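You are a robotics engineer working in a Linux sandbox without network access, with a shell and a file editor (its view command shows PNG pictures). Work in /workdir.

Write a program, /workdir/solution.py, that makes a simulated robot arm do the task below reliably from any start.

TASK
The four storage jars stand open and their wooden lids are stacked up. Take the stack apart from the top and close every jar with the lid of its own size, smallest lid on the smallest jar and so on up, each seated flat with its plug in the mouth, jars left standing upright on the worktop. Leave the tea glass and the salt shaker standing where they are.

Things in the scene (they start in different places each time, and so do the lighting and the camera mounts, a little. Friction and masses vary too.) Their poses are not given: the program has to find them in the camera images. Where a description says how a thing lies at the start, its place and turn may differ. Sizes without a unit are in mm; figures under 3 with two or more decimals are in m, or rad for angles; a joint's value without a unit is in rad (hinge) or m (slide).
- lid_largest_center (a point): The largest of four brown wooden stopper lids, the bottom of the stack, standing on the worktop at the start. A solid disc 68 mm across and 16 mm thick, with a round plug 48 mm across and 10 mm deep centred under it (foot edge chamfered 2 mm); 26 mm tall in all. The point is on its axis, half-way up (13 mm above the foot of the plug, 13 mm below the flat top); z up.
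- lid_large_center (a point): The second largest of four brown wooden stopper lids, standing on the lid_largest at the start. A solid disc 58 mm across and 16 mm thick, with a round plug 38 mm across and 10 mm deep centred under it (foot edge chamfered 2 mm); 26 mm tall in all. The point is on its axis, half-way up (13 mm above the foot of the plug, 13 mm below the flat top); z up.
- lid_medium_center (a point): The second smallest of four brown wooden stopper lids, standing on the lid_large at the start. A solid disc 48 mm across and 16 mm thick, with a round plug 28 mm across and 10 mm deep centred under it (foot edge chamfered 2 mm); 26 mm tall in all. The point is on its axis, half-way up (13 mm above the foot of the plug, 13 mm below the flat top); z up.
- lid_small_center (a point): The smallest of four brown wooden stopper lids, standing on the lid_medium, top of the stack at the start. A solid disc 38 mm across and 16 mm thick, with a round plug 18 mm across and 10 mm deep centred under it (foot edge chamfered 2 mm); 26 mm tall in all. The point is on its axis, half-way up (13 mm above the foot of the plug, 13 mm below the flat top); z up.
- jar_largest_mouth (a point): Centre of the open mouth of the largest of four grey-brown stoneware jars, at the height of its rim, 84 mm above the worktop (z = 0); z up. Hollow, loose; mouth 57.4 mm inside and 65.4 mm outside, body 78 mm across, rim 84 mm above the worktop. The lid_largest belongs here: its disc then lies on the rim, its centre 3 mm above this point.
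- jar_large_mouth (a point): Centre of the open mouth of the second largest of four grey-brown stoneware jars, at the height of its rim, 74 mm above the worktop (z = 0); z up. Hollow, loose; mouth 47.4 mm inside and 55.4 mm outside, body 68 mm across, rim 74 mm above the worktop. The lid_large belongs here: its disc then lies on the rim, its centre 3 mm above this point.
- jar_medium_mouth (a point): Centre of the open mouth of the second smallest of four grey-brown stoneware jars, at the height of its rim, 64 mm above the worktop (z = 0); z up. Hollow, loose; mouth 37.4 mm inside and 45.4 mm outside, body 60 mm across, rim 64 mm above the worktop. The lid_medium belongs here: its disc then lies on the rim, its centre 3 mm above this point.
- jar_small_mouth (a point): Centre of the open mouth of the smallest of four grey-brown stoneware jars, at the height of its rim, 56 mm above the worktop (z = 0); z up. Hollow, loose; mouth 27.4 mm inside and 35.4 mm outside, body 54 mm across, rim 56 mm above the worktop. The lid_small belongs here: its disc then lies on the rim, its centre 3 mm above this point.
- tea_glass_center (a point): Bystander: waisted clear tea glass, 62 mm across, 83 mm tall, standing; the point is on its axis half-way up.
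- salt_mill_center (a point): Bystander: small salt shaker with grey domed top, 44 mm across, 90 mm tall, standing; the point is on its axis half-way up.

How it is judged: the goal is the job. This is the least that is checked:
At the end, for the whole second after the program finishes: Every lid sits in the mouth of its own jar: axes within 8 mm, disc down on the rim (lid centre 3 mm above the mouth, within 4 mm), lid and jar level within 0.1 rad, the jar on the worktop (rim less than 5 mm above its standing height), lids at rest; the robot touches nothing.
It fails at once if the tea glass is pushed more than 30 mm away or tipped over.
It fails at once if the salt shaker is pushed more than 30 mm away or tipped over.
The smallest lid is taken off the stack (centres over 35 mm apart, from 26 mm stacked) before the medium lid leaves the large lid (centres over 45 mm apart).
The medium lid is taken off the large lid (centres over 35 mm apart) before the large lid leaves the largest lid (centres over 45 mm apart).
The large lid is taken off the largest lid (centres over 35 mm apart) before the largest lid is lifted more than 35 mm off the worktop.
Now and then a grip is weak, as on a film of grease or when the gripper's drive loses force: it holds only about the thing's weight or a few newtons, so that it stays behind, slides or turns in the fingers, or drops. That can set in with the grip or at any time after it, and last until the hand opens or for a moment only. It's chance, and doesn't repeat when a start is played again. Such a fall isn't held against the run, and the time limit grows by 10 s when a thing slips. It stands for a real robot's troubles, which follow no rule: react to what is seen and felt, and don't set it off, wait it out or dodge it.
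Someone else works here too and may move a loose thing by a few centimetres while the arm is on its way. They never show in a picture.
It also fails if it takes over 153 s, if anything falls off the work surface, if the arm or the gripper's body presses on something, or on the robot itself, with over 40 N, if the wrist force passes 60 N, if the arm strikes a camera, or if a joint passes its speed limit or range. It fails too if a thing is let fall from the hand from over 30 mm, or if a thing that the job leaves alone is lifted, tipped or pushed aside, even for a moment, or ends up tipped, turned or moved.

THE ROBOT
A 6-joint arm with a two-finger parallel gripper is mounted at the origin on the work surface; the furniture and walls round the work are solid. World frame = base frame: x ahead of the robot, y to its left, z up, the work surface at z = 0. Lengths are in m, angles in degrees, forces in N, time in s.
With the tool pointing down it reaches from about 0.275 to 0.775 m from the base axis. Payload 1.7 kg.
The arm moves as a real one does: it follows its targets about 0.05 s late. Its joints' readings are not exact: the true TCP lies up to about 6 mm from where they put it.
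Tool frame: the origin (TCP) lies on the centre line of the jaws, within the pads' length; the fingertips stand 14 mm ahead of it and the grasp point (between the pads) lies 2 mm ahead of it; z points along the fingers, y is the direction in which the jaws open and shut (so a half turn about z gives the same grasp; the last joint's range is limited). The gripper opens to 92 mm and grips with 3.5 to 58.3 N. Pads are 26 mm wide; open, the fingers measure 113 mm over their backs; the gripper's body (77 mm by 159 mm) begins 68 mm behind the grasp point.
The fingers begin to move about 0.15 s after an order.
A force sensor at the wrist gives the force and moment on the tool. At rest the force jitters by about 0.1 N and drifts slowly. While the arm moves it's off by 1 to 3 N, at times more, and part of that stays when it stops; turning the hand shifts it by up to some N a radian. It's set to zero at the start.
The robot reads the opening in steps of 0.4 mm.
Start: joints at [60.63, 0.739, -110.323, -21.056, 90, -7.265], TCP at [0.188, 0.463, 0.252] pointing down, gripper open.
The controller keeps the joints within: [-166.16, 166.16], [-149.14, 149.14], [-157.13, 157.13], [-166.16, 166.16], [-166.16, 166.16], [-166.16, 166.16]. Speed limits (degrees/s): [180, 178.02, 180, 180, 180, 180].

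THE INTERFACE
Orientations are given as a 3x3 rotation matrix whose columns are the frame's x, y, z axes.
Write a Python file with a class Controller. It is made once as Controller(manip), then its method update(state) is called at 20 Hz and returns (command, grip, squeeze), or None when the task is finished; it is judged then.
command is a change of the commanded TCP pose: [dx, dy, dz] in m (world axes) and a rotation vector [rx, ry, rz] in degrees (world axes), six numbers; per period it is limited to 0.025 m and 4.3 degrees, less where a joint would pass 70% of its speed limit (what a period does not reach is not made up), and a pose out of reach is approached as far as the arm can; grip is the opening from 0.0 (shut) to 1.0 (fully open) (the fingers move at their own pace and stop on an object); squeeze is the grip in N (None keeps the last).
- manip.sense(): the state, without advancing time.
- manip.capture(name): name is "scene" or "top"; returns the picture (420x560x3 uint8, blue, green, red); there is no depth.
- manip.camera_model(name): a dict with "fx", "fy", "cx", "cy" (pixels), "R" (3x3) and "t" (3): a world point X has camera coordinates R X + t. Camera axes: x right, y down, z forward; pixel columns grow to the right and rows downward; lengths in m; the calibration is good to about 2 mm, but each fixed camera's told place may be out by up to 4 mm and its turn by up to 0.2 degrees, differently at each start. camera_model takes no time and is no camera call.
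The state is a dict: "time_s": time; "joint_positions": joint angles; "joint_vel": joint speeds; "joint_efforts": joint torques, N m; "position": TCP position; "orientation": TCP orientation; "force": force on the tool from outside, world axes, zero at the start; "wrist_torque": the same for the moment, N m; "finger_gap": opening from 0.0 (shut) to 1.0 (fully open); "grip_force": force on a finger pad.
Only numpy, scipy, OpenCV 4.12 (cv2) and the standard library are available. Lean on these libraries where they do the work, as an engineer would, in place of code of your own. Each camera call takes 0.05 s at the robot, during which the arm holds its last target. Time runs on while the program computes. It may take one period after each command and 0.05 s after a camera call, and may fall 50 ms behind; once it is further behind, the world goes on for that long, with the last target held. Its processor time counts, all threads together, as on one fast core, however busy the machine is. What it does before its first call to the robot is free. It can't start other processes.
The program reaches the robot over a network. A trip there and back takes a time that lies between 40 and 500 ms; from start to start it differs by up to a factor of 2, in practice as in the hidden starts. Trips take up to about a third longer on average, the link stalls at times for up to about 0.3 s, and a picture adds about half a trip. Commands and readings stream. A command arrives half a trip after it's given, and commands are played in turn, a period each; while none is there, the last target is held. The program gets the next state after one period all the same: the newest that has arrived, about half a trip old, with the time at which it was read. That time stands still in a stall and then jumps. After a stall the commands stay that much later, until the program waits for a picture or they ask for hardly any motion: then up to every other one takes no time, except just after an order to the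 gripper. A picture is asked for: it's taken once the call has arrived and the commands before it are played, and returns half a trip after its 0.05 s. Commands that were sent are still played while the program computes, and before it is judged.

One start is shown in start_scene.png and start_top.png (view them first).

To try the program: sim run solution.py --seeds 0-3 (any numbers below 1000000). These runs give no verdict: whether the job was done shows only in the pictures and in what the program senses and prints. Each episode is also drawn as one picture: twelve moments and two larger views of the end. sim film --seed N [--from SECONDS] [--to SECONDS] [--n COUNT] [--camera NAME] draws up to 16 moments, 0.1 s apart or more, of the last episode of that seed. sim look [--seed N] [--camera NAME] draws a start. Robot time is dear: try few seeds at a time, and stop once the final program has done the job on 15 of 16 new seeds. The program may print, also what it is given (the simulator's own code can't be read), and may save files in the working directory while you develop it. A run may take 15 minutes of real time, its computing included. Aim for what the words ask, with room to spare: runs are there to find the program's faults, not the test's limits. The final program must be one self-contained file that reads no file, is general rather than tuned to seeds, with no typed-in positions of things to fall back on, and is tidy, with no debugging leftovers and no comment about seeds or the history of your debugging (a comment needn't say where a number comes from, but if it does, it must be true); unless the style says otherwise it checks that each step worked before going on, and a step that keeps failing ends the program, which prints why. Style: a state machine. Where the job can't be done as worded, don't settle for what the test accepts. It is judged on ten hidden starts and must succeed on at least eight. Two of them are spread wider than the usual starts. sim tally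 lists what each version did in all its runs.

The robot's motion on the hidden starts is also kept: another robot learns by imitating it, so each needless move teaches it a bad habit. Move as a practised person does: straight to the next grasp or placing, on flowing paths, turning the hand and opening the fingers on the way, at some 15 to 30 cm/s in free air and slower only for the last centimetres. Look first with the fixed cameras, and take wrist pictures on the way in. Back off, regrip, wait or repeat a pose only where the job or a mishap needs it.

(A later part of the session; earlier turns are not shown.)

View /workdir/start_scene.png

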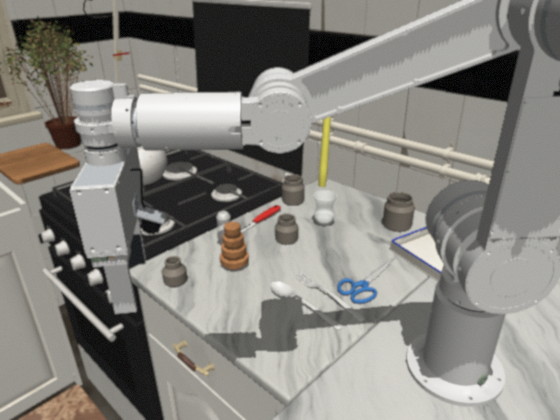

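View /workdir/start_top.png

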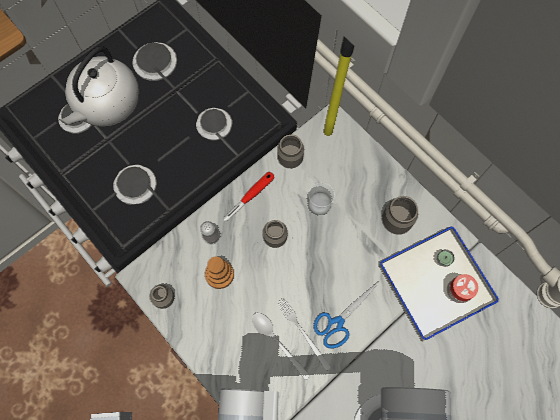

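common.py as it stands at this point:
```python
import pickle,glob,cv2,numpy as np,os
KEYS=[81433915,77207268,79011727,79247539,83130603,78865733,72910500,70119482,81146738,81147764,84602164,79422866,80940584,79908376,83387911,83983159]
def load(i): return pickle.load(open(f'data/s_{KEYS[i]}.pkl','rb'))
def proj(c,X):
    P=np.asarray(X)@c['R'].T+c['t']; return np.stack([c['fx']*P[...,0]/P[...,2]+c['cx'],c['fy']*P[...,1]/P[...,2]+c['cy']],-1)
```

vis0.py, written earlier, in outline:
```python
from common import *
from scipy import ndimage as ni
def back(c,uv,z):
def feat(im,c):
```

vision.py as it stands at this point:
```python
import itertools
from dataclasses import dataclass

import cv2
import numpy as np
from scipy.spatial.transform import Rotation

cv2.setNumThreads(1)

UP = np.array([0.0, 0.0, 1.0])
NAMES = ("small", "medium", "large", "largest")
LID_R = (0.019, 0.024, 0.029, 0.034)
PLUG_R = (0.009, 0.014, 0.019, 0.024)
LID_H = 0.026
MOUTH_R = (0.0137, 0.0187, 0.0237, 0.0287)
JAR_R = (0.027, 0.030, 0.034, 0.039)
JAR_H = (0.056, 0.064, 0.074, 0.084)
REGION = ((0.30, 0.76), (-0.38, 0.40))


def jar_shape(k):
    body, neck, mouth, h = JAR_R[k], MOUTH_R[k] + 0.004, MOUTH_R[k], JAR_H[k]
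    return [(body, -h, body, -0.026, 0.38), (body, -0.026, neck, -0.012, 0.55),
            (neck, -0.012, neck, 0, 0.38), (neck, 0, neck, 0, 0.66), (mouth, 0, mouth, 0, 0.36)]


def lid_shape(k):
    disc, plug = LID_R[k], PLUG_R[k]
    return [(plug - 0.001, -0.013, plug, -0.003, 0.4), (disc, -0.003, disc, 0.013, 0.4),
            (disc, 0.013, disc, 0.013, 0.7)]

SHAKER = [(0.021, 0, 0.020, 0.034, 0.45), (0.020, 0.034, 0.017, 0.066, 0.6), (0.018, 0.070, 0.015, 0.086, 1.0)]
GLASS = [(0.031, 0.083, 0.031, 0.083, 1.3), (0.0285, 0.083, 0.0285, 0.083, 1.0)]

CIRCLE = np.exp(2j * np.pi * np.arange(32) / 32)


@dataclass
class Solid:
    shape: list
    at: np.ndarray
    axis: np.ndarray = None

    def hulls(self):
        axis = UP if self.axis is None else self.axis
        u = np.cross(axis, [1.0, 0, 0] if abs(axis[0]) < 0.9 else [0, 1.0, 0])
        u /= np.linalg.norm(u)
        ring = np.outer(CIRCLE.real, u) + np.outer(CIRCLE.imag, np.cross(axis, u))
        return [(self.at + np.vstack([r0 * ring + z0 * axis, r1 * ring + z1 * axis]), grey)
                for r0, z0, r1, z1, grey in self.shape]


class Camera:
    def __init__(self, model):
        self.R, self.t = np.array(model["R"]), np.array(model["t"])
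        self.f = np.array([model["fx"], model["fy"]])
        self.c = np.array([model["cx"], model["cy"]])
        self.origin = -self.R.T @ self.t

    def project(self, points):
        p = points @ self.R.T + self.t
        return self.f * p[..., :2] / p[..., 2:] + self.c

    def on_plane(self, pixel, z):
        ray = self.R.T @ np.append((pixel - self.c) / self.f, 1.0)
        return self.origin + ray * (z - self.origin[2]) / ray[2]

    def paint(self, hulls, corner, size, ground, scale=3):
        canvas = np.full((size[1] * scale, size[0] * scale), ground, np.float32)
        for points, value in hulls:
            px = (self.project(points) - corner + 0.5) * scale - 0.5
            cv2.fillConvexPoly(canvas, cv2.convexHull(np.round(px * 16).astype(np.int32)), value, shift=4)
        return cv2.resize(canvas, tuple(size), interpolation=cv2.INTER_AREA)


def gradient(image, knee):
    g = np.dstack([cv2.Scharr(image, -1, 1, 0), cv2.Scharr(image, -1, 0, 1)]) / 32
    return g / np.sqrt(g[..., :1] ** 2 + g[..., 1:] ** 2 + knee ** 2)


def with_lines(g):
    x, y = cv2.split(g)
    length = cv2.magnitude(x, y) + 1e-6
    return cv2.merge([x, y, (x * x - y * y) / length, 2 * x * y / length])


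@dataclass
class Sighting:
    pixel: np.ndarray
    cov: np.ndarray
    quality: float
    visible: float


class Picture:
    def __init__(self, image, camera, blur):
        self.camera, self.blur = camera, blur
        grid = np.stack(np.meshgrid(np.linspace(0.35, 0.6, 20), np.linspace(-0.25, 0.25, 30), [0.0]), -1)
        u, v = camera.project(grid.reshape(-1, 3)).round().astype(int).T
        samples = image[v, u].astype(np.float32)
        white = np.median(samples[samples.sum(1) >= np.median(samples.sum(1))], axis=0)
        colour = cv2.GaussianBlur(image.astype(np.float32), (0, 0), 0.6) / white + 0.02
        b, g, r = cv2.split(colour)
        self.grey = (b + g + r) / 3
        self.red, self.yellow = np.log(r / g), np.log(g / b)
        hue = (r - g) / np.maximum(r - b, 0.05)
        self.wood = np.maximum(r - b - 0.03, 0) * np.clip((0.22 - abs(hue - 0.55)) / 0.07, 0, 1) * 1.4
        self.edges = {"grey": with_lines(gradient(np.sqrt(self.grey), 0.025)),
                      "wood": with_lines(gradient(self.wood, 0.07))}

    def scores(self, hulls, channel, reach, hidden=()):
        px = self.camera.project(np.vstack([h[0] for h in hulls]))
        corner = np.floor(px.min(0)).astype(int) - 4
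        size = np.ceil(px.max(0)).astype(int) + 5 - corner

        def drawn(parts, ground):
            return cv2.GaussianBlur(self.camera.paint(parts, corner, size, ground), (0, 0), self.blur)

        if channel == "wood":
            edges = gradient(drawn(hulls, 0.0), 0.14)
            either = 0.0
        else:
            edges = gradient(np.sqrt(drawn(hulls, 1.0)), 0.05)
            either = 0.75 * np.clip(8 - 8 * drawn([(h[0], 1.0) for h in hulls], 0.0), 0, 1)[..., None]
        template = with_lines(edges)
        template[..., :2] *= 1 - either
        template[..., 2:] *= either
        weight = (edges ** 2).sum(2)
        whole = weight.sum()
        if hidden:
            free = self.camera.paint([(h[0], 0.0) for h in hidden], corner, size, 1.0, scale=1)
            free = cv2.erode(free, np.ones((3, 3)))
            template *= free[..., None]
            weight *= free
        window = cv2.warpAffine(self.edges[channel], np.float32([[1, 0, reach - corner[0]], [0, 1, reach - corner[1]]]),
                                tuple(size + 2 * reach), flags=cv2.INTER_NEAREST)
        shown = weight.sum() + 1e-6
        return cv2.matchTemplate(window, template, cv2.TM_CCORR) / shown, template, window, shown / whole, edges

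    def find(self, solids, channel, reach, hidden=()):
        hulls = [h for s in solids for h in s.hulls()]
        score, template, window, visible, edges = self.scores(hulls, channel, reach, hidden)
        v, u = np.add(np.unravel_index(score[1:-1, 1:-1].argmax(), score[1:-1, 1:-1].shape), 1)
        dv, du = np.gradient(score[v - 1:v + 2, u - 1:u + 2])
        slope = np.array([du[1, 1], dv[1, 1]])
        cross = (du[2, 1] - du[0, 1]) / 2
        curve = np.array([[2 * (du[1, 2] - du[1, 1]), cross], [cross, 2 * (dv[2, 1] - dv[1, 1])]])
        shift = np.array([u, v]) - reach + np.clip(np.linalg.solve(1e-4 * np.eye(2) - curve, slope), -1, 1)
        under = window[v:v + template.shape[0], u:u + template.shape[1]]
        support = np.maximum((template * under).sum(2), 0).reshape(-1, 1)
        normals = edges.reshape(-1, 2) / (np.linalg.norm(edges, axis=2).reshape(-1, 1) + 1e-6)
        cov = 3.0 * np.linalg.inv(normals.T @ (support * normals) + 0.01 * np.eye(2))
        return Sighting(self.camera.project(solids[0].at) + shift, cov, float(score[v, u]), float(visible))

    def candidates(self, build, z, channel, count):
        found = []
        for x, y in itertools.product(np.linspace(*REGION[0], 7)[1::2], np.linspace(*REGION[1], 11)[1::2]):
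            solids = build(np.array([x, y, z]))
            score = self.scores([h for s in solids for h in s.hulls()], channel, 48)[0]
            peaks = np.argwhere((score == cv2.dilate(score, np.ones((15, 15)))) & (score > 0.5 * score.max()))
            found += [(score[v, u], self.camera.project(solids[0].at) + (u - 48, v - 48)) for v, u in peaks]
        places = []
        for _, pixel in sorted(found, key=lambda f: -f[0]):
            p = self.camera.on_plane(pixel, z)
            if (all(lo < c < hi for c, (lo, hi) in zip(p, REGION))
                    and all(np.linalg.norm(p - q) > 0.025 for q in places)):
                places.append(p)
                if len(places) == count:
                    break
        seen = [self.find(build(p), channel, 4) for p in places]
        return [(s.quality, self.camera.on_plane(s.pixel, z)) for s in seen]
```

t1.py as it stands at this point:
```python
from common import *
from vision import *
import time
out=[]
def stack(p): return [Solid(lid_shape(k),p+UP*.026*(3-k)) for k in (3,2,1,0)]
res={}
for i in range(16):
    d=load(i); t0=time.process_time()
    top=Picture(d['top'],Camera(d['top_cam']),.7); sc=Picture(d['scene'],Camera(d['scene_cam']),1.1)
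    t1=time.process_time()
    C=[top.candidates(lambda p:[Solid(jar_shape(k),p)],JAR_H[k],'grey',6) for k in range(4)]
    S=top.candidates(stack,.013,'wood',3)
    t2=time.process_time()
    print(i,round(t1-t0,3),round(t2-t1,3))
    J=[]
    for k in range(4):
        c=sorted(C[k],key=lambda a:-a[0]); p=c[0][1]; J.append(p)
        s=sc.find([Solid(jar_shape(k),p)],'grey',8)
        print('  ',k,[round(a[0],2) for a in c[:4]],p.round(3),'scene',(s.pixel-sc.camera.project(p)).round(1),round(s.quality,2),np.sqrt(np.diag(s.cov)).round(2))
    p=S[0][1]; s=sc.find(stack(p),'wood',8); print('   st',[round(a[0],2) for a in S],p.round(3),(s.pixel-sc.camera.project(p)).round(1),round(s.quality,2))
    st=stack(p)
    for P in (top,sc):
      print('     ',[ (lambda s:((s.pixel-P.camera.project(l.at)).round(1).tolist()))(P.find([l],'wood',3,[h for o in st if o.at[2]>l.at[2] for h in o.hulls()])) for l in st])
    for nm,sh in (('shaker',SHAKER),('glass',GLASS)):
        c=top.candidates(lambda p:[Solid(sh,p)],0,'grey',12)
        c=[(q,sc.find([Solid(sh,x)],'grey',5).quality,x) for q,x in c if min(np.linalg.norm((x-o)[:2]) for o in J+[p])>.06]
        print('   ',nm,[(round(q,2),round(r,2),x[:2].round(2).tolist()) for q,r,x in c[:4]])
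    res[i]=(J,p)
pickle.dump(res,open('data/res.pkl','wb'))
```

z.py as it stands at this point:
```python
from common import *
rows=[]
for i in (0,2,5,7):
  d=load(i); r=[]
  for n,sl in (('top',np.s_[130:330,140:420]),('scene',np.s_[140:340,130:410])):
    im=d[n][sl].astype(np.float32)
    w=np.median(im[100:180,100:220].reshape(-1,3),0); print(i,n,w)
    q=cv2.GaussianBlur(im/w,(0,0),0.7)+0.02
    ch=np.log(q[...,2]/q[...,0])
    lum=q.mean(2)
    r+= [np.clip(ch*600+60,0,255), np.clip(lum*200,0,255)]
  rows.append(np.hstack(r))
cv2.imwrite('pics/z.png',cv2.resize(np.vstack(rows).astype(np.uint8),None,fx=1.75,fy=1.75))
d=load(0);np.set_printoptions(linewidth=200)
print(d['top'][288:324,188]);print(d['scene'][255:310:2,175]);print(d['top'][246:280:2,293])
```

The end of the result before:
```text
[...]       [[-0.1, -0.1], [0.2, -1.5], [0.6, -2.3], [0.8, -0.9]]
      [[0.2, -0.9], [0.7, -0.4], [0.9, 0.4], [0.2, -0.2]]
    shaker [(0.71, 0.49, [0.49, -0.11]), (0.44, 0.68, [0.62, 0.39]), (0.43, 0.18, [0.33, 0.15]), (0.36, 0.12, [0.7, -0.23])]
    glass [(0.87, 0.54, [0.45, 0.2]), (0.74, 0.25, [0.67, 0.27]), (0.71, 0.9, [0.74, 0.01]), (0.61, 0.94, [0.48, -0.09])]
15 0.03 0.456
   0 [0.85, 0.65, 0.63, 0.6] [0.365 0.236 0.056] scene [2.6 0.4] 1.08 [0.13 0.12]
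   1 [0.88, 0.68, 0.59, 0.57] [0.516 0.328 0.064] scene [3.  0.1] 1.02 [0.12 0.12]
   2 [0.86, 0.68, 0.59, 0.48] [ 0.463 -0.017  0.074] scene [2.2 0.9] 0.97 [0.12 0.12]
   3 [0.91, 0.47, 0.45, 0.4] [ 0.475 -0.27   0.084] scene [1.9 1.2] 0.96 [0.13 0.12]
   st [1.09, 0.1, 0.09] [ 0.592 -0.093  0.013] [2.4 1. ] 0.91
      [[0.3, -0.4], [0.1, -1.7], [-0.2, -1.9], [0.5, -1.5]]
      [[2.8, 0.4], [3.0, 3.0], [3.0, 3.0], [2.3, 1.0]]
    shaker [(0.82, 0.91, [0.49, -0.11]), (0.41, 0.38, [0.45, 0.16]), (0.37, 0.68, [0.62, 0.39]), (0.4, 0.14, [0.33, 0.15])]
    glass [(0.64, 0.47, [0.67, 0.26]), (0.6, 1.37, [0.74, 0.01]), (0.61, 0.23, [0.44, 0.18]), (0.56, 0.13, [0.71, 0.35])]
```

```bash
cd /workdir; python3 - <<'E'
s=open('vision.py').read()
a=s.index("        hue = "); b=s.index("    def scores(")
s=s[:a]+'''        hue = (r - g) / np.maximum(r - b, 0.05)
        self.wood = ((self.red + self.yellow > 0.4) & (abs(hue - 0.55) < 0.18) & (r - b > 0.08)).astype(np.float32)
        near_wood = cv2.blur(cv2.dilate(self.wood, np.ones((7, 7))), (3, 3))
        neutral = np.maximum(b - 0.8 * (r - b), 0)
        self.edges = {"grey": with_lines(gradient(np.sqrt(self.grey), 0.025)),
                      "wood": with_lines(gradient(-neutral, 0.09) * near_wood[..., None])}

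'''+s[b:]
s=s.replace("gradient(drawn(hulls, 0.0), 0.14)","gradient(drawn([(h[0], 1.0) for h in hulls], 0.0), 0.25)")
open('vision.py','w').write(s)
E
cat > t2.py <<'E'
from common import *
from vision import *
from vis0 import rect
res=pickle.load(open('data/res.pkl','rb'))
def stack(p): return [Solid(lid_shape(k),p+UP*.026*(3-k)) for k in (3,2,1,0)]
T=[];W=[]
for i in range(16):
    d=load(i)
    top=Picture(d['top'],Camera(d['top_cam']),.7); sc=Picture(d['scene'],Camera(d['scene_cam']),1.1)
    J,p=res[i]
    s=top.find(stack(p),'wood',4); p=top.camera.on_plane(s.pixel,.013); q=s.quality
    off=np.mean([sc.find([Solid(jar_shape(k),J[k])],'grey',8).pixel-sc.camera.project(J[k]) for k in range(4)],0)
    s=sc.find(stack(p),'wood',8); o=s.pixel-sc.camera.project(p)
    print(i,round(q,2),round(s.quality,2),(o-off).round(1),end=' ')
    st=stack(p)
    for P,b in ((top,0),(sc,o)):
      sh=P.camera.on_plane(P.camera.project(p)+b,.013)-p; st=stack(p+sh)
      print([ (lambda s:((s.pixel-P.camera.project(l.at)).round(1).tolist()))(P.find([l],'wood',2,[h for o in st if o is not l for h in o.hulls()])) for l in (st[0],st[3])],end=' ')
    u,v=sc.camera.project(p+UP*.04).astype(int); W.append(cv2.resize(np.hstack([sc.edges['wood'][v-40:v+40,u-30:u+30,0]*127+127,sc.wood[v-40:v+40,u-30:u+30]*255]),None,fx=2,fy=2))
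    g=top.grey; ridge=np.clip((g-cv2.medianBlur(g,5))/ (cv2.blur(g,(9,9))+.3),-.02,.02)
    r,X,Y=rect(ridge,d['top_cam'],.083,.0015)
    rr=np.hypot(*np.mgrid[-28:29,-28:29])*1.5
    best=None
    K=np.exp(-((rr-30)/1.3)**2); K/=K.sum()
    S=cv2.filter2D(r,-1,K)/.02
    L=rect(cv2.blur(g,(21,21)),d['top_cam'],.0,.0015)[0]; S[L<.55]=0
    for o in J+[p]: S[np.hypot(X-o[0],Y-o[1])<.06]=0
    o=[]
    for _ in range(3):
        k=S.argmax(); o.append((round(float(S.flat[k]),2),round(X.flat[k].item(),3),round(Y.flat[k].item(),3))); S[np.hypot(X-X.flat[k],Y-Y.flat[k])<.03]=0
    print('\n     ',o)
    u,v=top.camera.project(np.array([o[0][1],o[0][2],.083])).astype(int)
    T.append(cv2.resize(d['top'][v-30:v+30,u-30:u+30],None,fx=4,fy=4,interpolation=0))
cv2.imwrite('pics/z.png',np.vstack([np.hstack(T[:8]),np.hstack(T[8:])]+[cv2.cvtColor(np.hstack(W[k:k+8]).astype(np.uint8),cv2.COLOR_GRAY2BGR) for k in (0,8)]))
E
python3 t2.py
```

View /workdir/pics/z.png

```text
0 1.21 1.02 [-0.6  0. ] [[0.3, -0.4], [-1.5, 1.9]] [[0.3, -1.5], [-0.6, 1.1]] 
      [(0.59, 0.556, 0.07), (0.31, 0.251, 0.373), (0.29, 0.8, -0.188)]
1 1.23 1.05 [ 0.7 -0.9] [[-0.0, 0.2], [0.6, 0.9]] [[0.1, -0.3], [-0.5, -0.1]] 
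      [(0.63, 0.509, 0.052), (0.3, 0.536, -0.419), (0.26, 0.317, 0.399)]
2 1.17 1.2 [-0.2  0.4] [[0.4, -0.5], [-0.7, 1.1]] [[0.6, -0.6], [-0.4, 1.1]] 
      [(0.5, 0.482, 0.117), (0.33, 0.578, 0.42), (0.32, 0.251, 0.012)]
3 1.25 1.15 [ 0.4 -0.1] [[0.2, -0.3], [-0.1, 0.5]] [[-0.0, -0.5], [0.1, 0.5]] 
      [(0.51, 0.419, 0.058), (0.3, 0.611, 0.28), (0.3, 0.773, 0.27)]
4 1.27 1.1 [0.1 0.2] [[0.0, -0.2], [0.0, 2.0]] [[-0.2, -0.9], [-0.3, 0.9]] 
      [(0.3, 0.26, 0.339), (0.28, 0.53, -0.071), (0.26, 0.529, 0.4)]
5 1.17 0.91 [0. 0.] [[-0.7, -0.6], [1.6, 2.0]] [[-0.7, -0.6], [0.6, 0.2]] 
      [(0.56, 0.46, -0.038), (0.3, 0.571, 0.418), (0.28, 0.251, 0.34)]
6 1.17 1.15 [ 0.  -0.2] [[0.0, -0.6], [-0.0, 1.9]] [[-0.4, -0.9], [0.5, 0.8]] 
      [(0.25, 0.313, 0.349), (0.25, 0.274, 0.381), (0.25, 0.557, -0.066)]
7 1.27 0.95 [ 0.1 -0.2] [[0.1, -0.2], [-0.2, 1.0]] [[0.1, -2.0], [-0.3, 0.9]] 
      [(0.51, 0.598, 0.213), (0.3, 0.251, 0.339), (0.28, 0.322, 0.399)]
8 1.25 1.18 [0.1 0.2] [[-0.2, -0.1], [0.3, 0.7]] [[-0.3, -0.4], [0.4, 0.3]] 
      [(0.28, 0.541, -0.053), (0.27, 0.571, 0.418), (0.26, 0.308, 0.399)]
9 1.24 1.1 [ 0.2 -0.6] [[-0.1, 0.1], [-0.2, 0.7]] [[-0.3, -0.5], [0.0, 0.6]] 
      [(0.52, 0.491, -0.123), (0.37, 0.575, 0.42), (0.27, 0.272, 0.42)]
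10 1.23 0.81 [0.6 0.1] [[-0.4, -0.2], [0.2, 0.6]] [[-0.7, -0.9], [0.0, 0.3]] 
      [(0.59, 0.55, 0.015), (0.32, 0.773, 0.274), (0.29, 0.532, 0.402)]
11 1.15 1.21 [-0.5 -0.1] [[0.4, -0.5], [-0.6, 0.8]] [[0.3, -0.7], [-0.1, 0.8]] 
      [(0.53, 0.533, 0.184), (0.41, 0.563, 0.42), (0.35, 0.518, 0.405)]
12 1.2 0.95 [ 0.3 -0.3] [[-0.4, -0.5], [1.4, 1.6]] [[-0.5, -0.7], [0.9, 0.3]] 
      [(0.53, 0.457, 0.141), (0.29, 0.575, 0.42), (0.28, 0.272, 0.42)]
13 1.18 1.19 [-0.1 -0. ] [[0.2, -0.1], [-0.8, 0.3]] [[0.3, -0.1], [-0.1, 0.0]] 
      [(0.62, 0.484, 0.067), (0.3, 0.577, 0.42), (0.29, 0.251, 0.361)]
14 1.23 0.66 [0.2 0.7] [[-0.2, -0.2], [-0.2, 0.4]] [[-0.8, -1.4], [-0.0, 0.2]] 
      [(0.48, 0.455, 0.198), (0.28, 0.748, 0.262), (0.27, 0.305, 0.357)]
15 1.16 0.9 [-0.2  0.5] [[0.2, -0.6], [-0.1, 1.1]] [[0.1, -2.0], [-0.1, 0.4]] 
      [(0.46, 0.46, 0.157), (0.29, 0.566, 0.417), (0.26, 0.604, 0.301)]
Traceback (most recent call last):
  File "/workdir/t2.py", line 34, in <module>
    cv2.imwrite('pics/z.png',np.vstack([np.hstack(T[:8]),np.hstack(T[8:])]+[cv2.cvtColor(np.hstack(W[k:k+8]).astype(np.uint8),cv2.COLOR_GRAY2BGR) for k in (0,8)]))
                                        ~~~~~~~~~^^^^^^^
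ValueError: all the input array dimensions except for the concatenation axis must match exactly, but along dimension 0, the array at index 0 has size 240 and the array at index 4 has size 236
```

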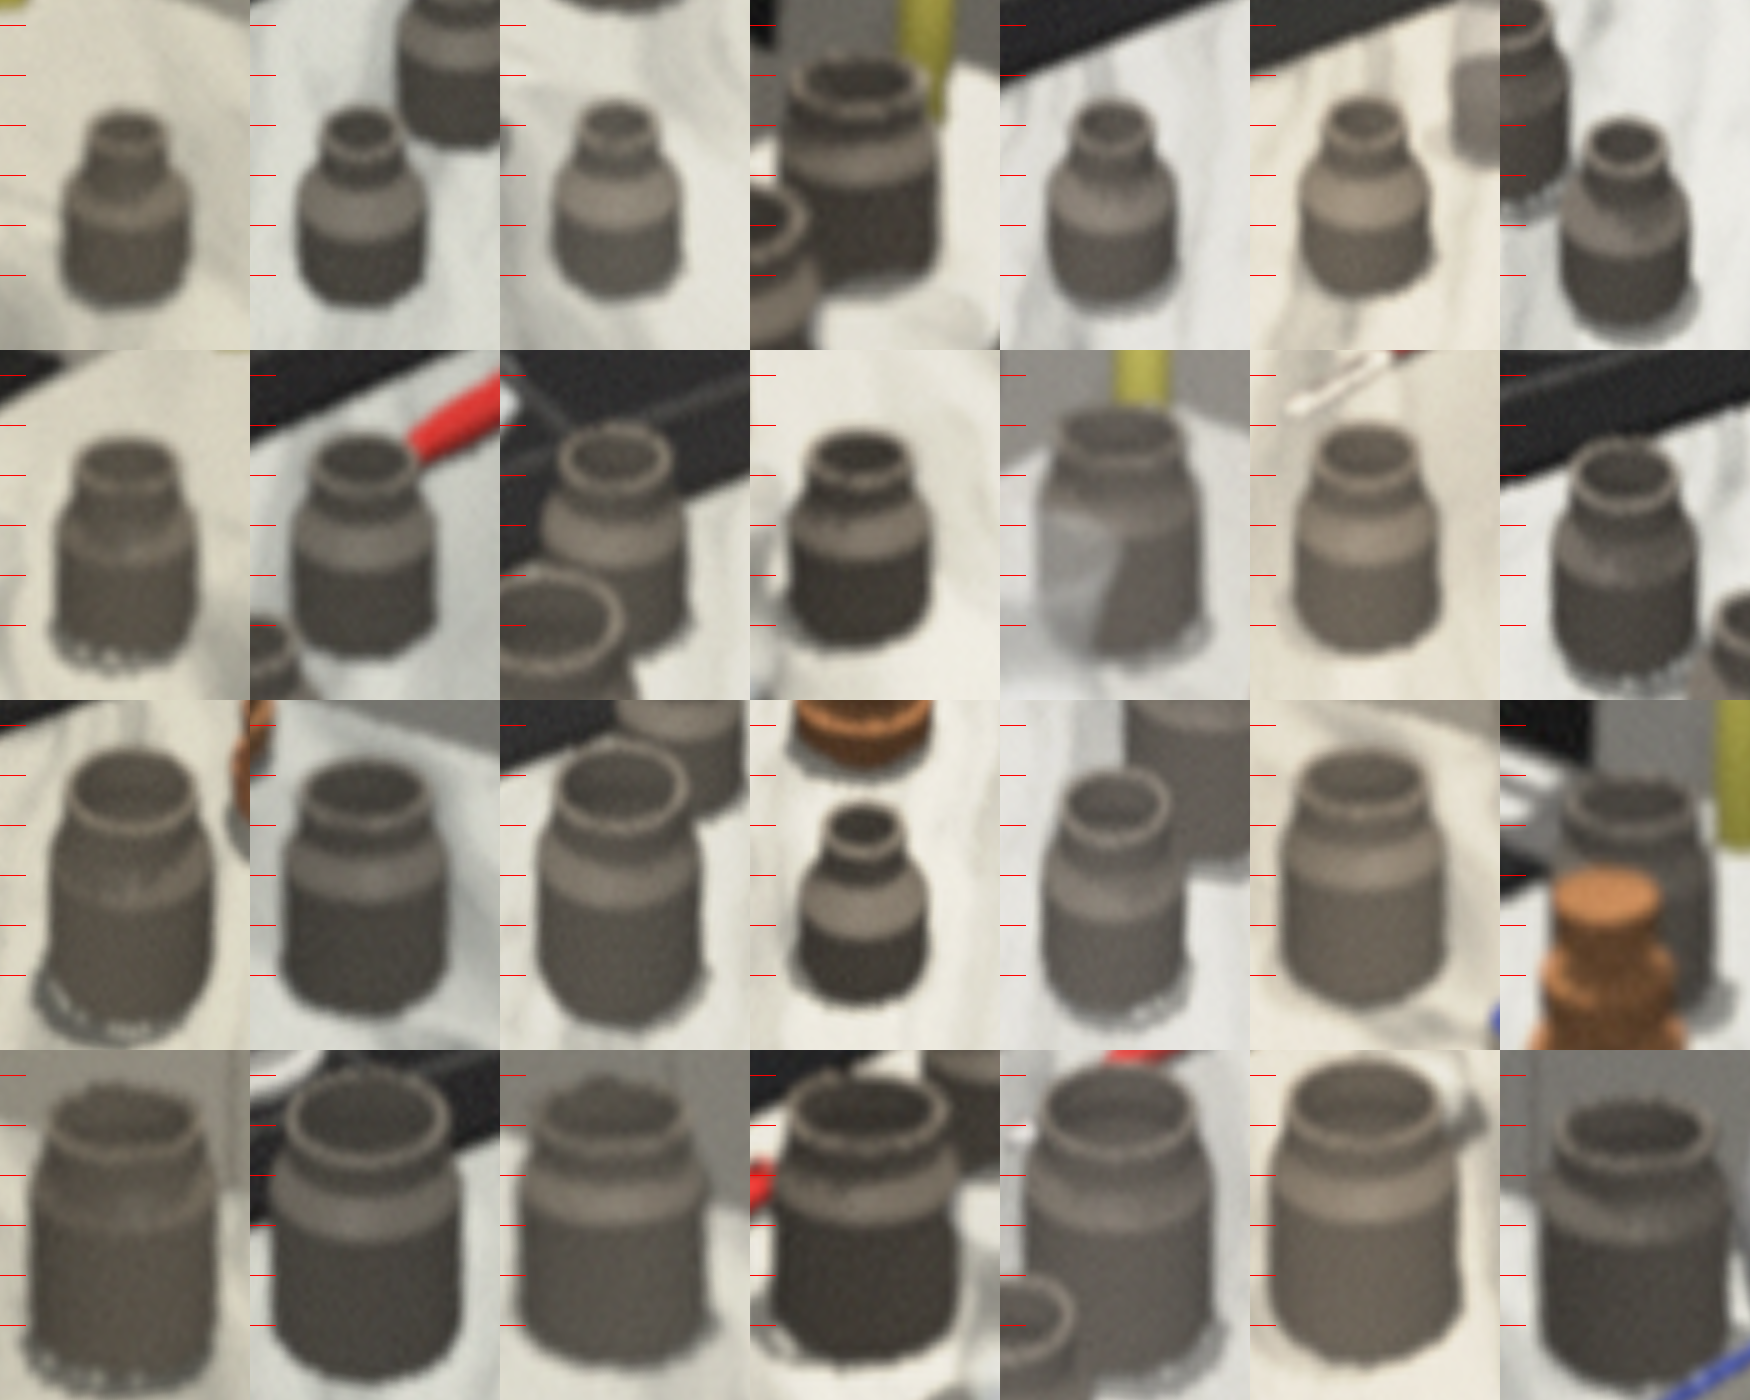

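```bash
cd /workdir; cat > t2.py <<'E'
from common import *
from vision import *
from vis0 import rect
res=pickle.load(open('data/res.pkl','rb'))
T=[];W=[]
for i in range(16):
    d=load(i)
    top=Picture(d['top'],Camera(d['top_cam']),.7); sc=Picture(d['scene'],Camera(d['scene_cam']),1.1)
    J,p=res[i]
    g=top.grey; ridge=np.clip((g-cv2.medianBlur(g,5))/ (cv2.blur(g,(9,9))+.3),-.015,.015)/.015
    r,X,Y=rect(ridge,d['top_cam'],.083,.002)
    rr=np.hypot(*np.mgrid[-28:29,-28:29])*2
    K=np.exp(-((rr-30)/1.5)**2); K/=K.sum()
    S1=cv2.filter2D(r,-1,K)
    blue=np.clip(-(top.red+top.yellow),-.01,.04)/.04
    K=(rr<25)/(rr<25).sum()-((rr>36)&(rr<50))/((rr>36)&(rr<50)).sum()
    S2=cv2.filter2D(rect(blue,d['top_cam'],.035,.002)[0],-1,K)
    S=S1+S2
    L=rect(cv2.blur(g,(21,21)),d['top_cam'],.0,.002)[0]; S[L<.55]=0
    S[(X<.36)|(X>.74)|(abs(Y)>.36)]=0
    for o in J+[p]: S[np.hypot(X-o[0],Y-o[1])<.06]=0
    o=[]
    for _ in range(3):
        k=S.argmax(); o.append((round(float(S1.flat[k]),2),round(float(S2.flat[k]),2),round(X.flat[k].item(),3),round(Y.flat[k].item(),3))); S[np.hypot(X-X.flat[k],Y-Y.flat[k])<.04]=0
    print(i,o)
    # pole
    m=((top.yellow>.6)&(top.red<.15)).astype(np.uint8); n,lab,st,ce=cv2.connectedComponentsWithStats(m); k=1+st[1:,4].argmax()
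    P=np.array([top.camera.on_plane(np.array([u,v]),0) for v,u in np.argwhere(lab==k)]); r=np.linalg.norm((P-top.camera.origin)[:,:2],axis=1)
    f=P[r<r.min()+.025].mean(0); print('   pole',f.round(3),st[1:,4], 'h',round(top.camera.origin[2]*(1-r.min()/r.max()),3))
d=load(4); a=d['scene'].copy(); b=d['top'].copy()
a=cv2.resize(a,None,fx=3,fy=3); b=cv2.resize(b,None,fx=3,fy=3)
cv2.imwrite('pics/z.png',np.hstack([a[0:900,750:1680],b[0:900,750:1680]]))
E
python3 t2.py
```

View /workdir/pics/z.png

```text
0 [(0.58, 0.43, 0.554, 0.07), (0.14, 0.29, 0.512, -0.28), (0.01, 0.4, 0.74, -0.128)]
   pole [ 0.708 -0.227 -0.   ] [755] h 0.356
1 [(0.63, 0.53, 0.51, 0.052), (0.05, 0.45, 0.524, -0.282), (0.06, 0.42, 0.738, -0.126)]
   pole [ 0.702 -0.221 -0.   ] [742] h 0.351
2 [(0.51, 0.5, 0.482, 0.118), (0.09, 0.35, 0.524, -0.282), (0.21, 0.19, 0.616, 0.094)]
   pole [ 0.709 -0.226  0.   ] [709] h 0.355
3 [(0.52, 0.67, 0.418, 0.058), (0.24, 0.2, 0.608, 0.108), (0.07, 0.31, 0.738, -0.124)]
   pole [ 0.707 -0.229 -0.   ] [721] h 0.356
4 [(0.29, 0.67, 0.53, -0.07), (0.17, 0.28, 0.608, 0.092), (0.1, 0.34, 0.728, -0.12)]
   pole [ 0.698 -0.225 -0.   ] [733] h 0.354
5 [(0.55, 0.57, 0.46, -0.038), (0.22, 0.29, 0.61, 0.09), (0.08, 0.35, 0.734, -0.122)]
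   pole [ 0.704 -0.227  0.   ] [691] h 0.349
6 [(0.24, 0.62, 0.556, -0.066), (0.25, 0.16, 0.608, 0.108), (0.13, 0.2, 0.484, -0.068)]
   pole [ 0.719 -0.235 -0.   ] [591   2] h 0.33
7 [(0.48, 0.56, 0.598, 0.212), (0.13, 0.34, 0.45, -0.05), (0.22, 0.23, 0.61, 0.112)]
   pole [ 0.709 -0.226  0.   ] [745] h 0.35
8 [(0.29, 0.72, 0.542, -0.052), (0.24, 0.3, 0.606, 0.108), (0.0, 0.44, 0.738, -0.13)]
   pole [ 0.705 -0.228 -0.   ] [713] h 0.351
9 [(0.48, 0.52, 0.49, -0.124), (0.23, 0.17, 0.612, 0.11), (0.22, 0.17, 0.534, 0.14)]
   pole [ 0.711 -0.226  0.   ] [717] h 0.352
10 [(0.6, 0.51, 0.55, 0.014), (0.09, 0.42, 0.74, -0.13), (0.11, 0.3, 0.518, -0.278)]
   pole [ 0.705 -0.225  0.   ] [698] h 0.354
11 [(0.48, 0.34, 0.532, 0.186), (0.14, 0.29, 0.474, -0.066), (0.0, 0.42, 0.734, -0.126)]
   pole [ 0.7   -0.226 -0.   ] [750] h 0.35
12 [(0.5, 0.62, 0.456, 0.142), (0.23, 0.18, 0.612, 0.094), (0.12, 0.24, 0.504, -0.088)]
   pole [ 0.705 -0.225  0.   ] [690] h 0.354
13 [(0.57, 0.6, 0.482, 0.068), (0.16, 0.28, 0.426, -0.038), (0.24, 0.12, 0.61, 0.11)]
   pole [ 0.71  -0.228  0.   ] [706] h 0.35
14 [(0.44, 0.61, 0.456, 0.198), (0.09, 0.43, 0.74, -0.124), (0.24, 0.23, 0.604, 0.114)]
   pole [ 0.706 -0.221 -0.   ] [747] h 0.351
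15 [(0.48, 0.59, 0.46, 0.158), (0.21, 0.26, 0.61, 0.094), (0.12, 0.33, 0.538, -0.286)]
   pole [ 0.724 -0.239  0.   ] [617] h 0.314
```

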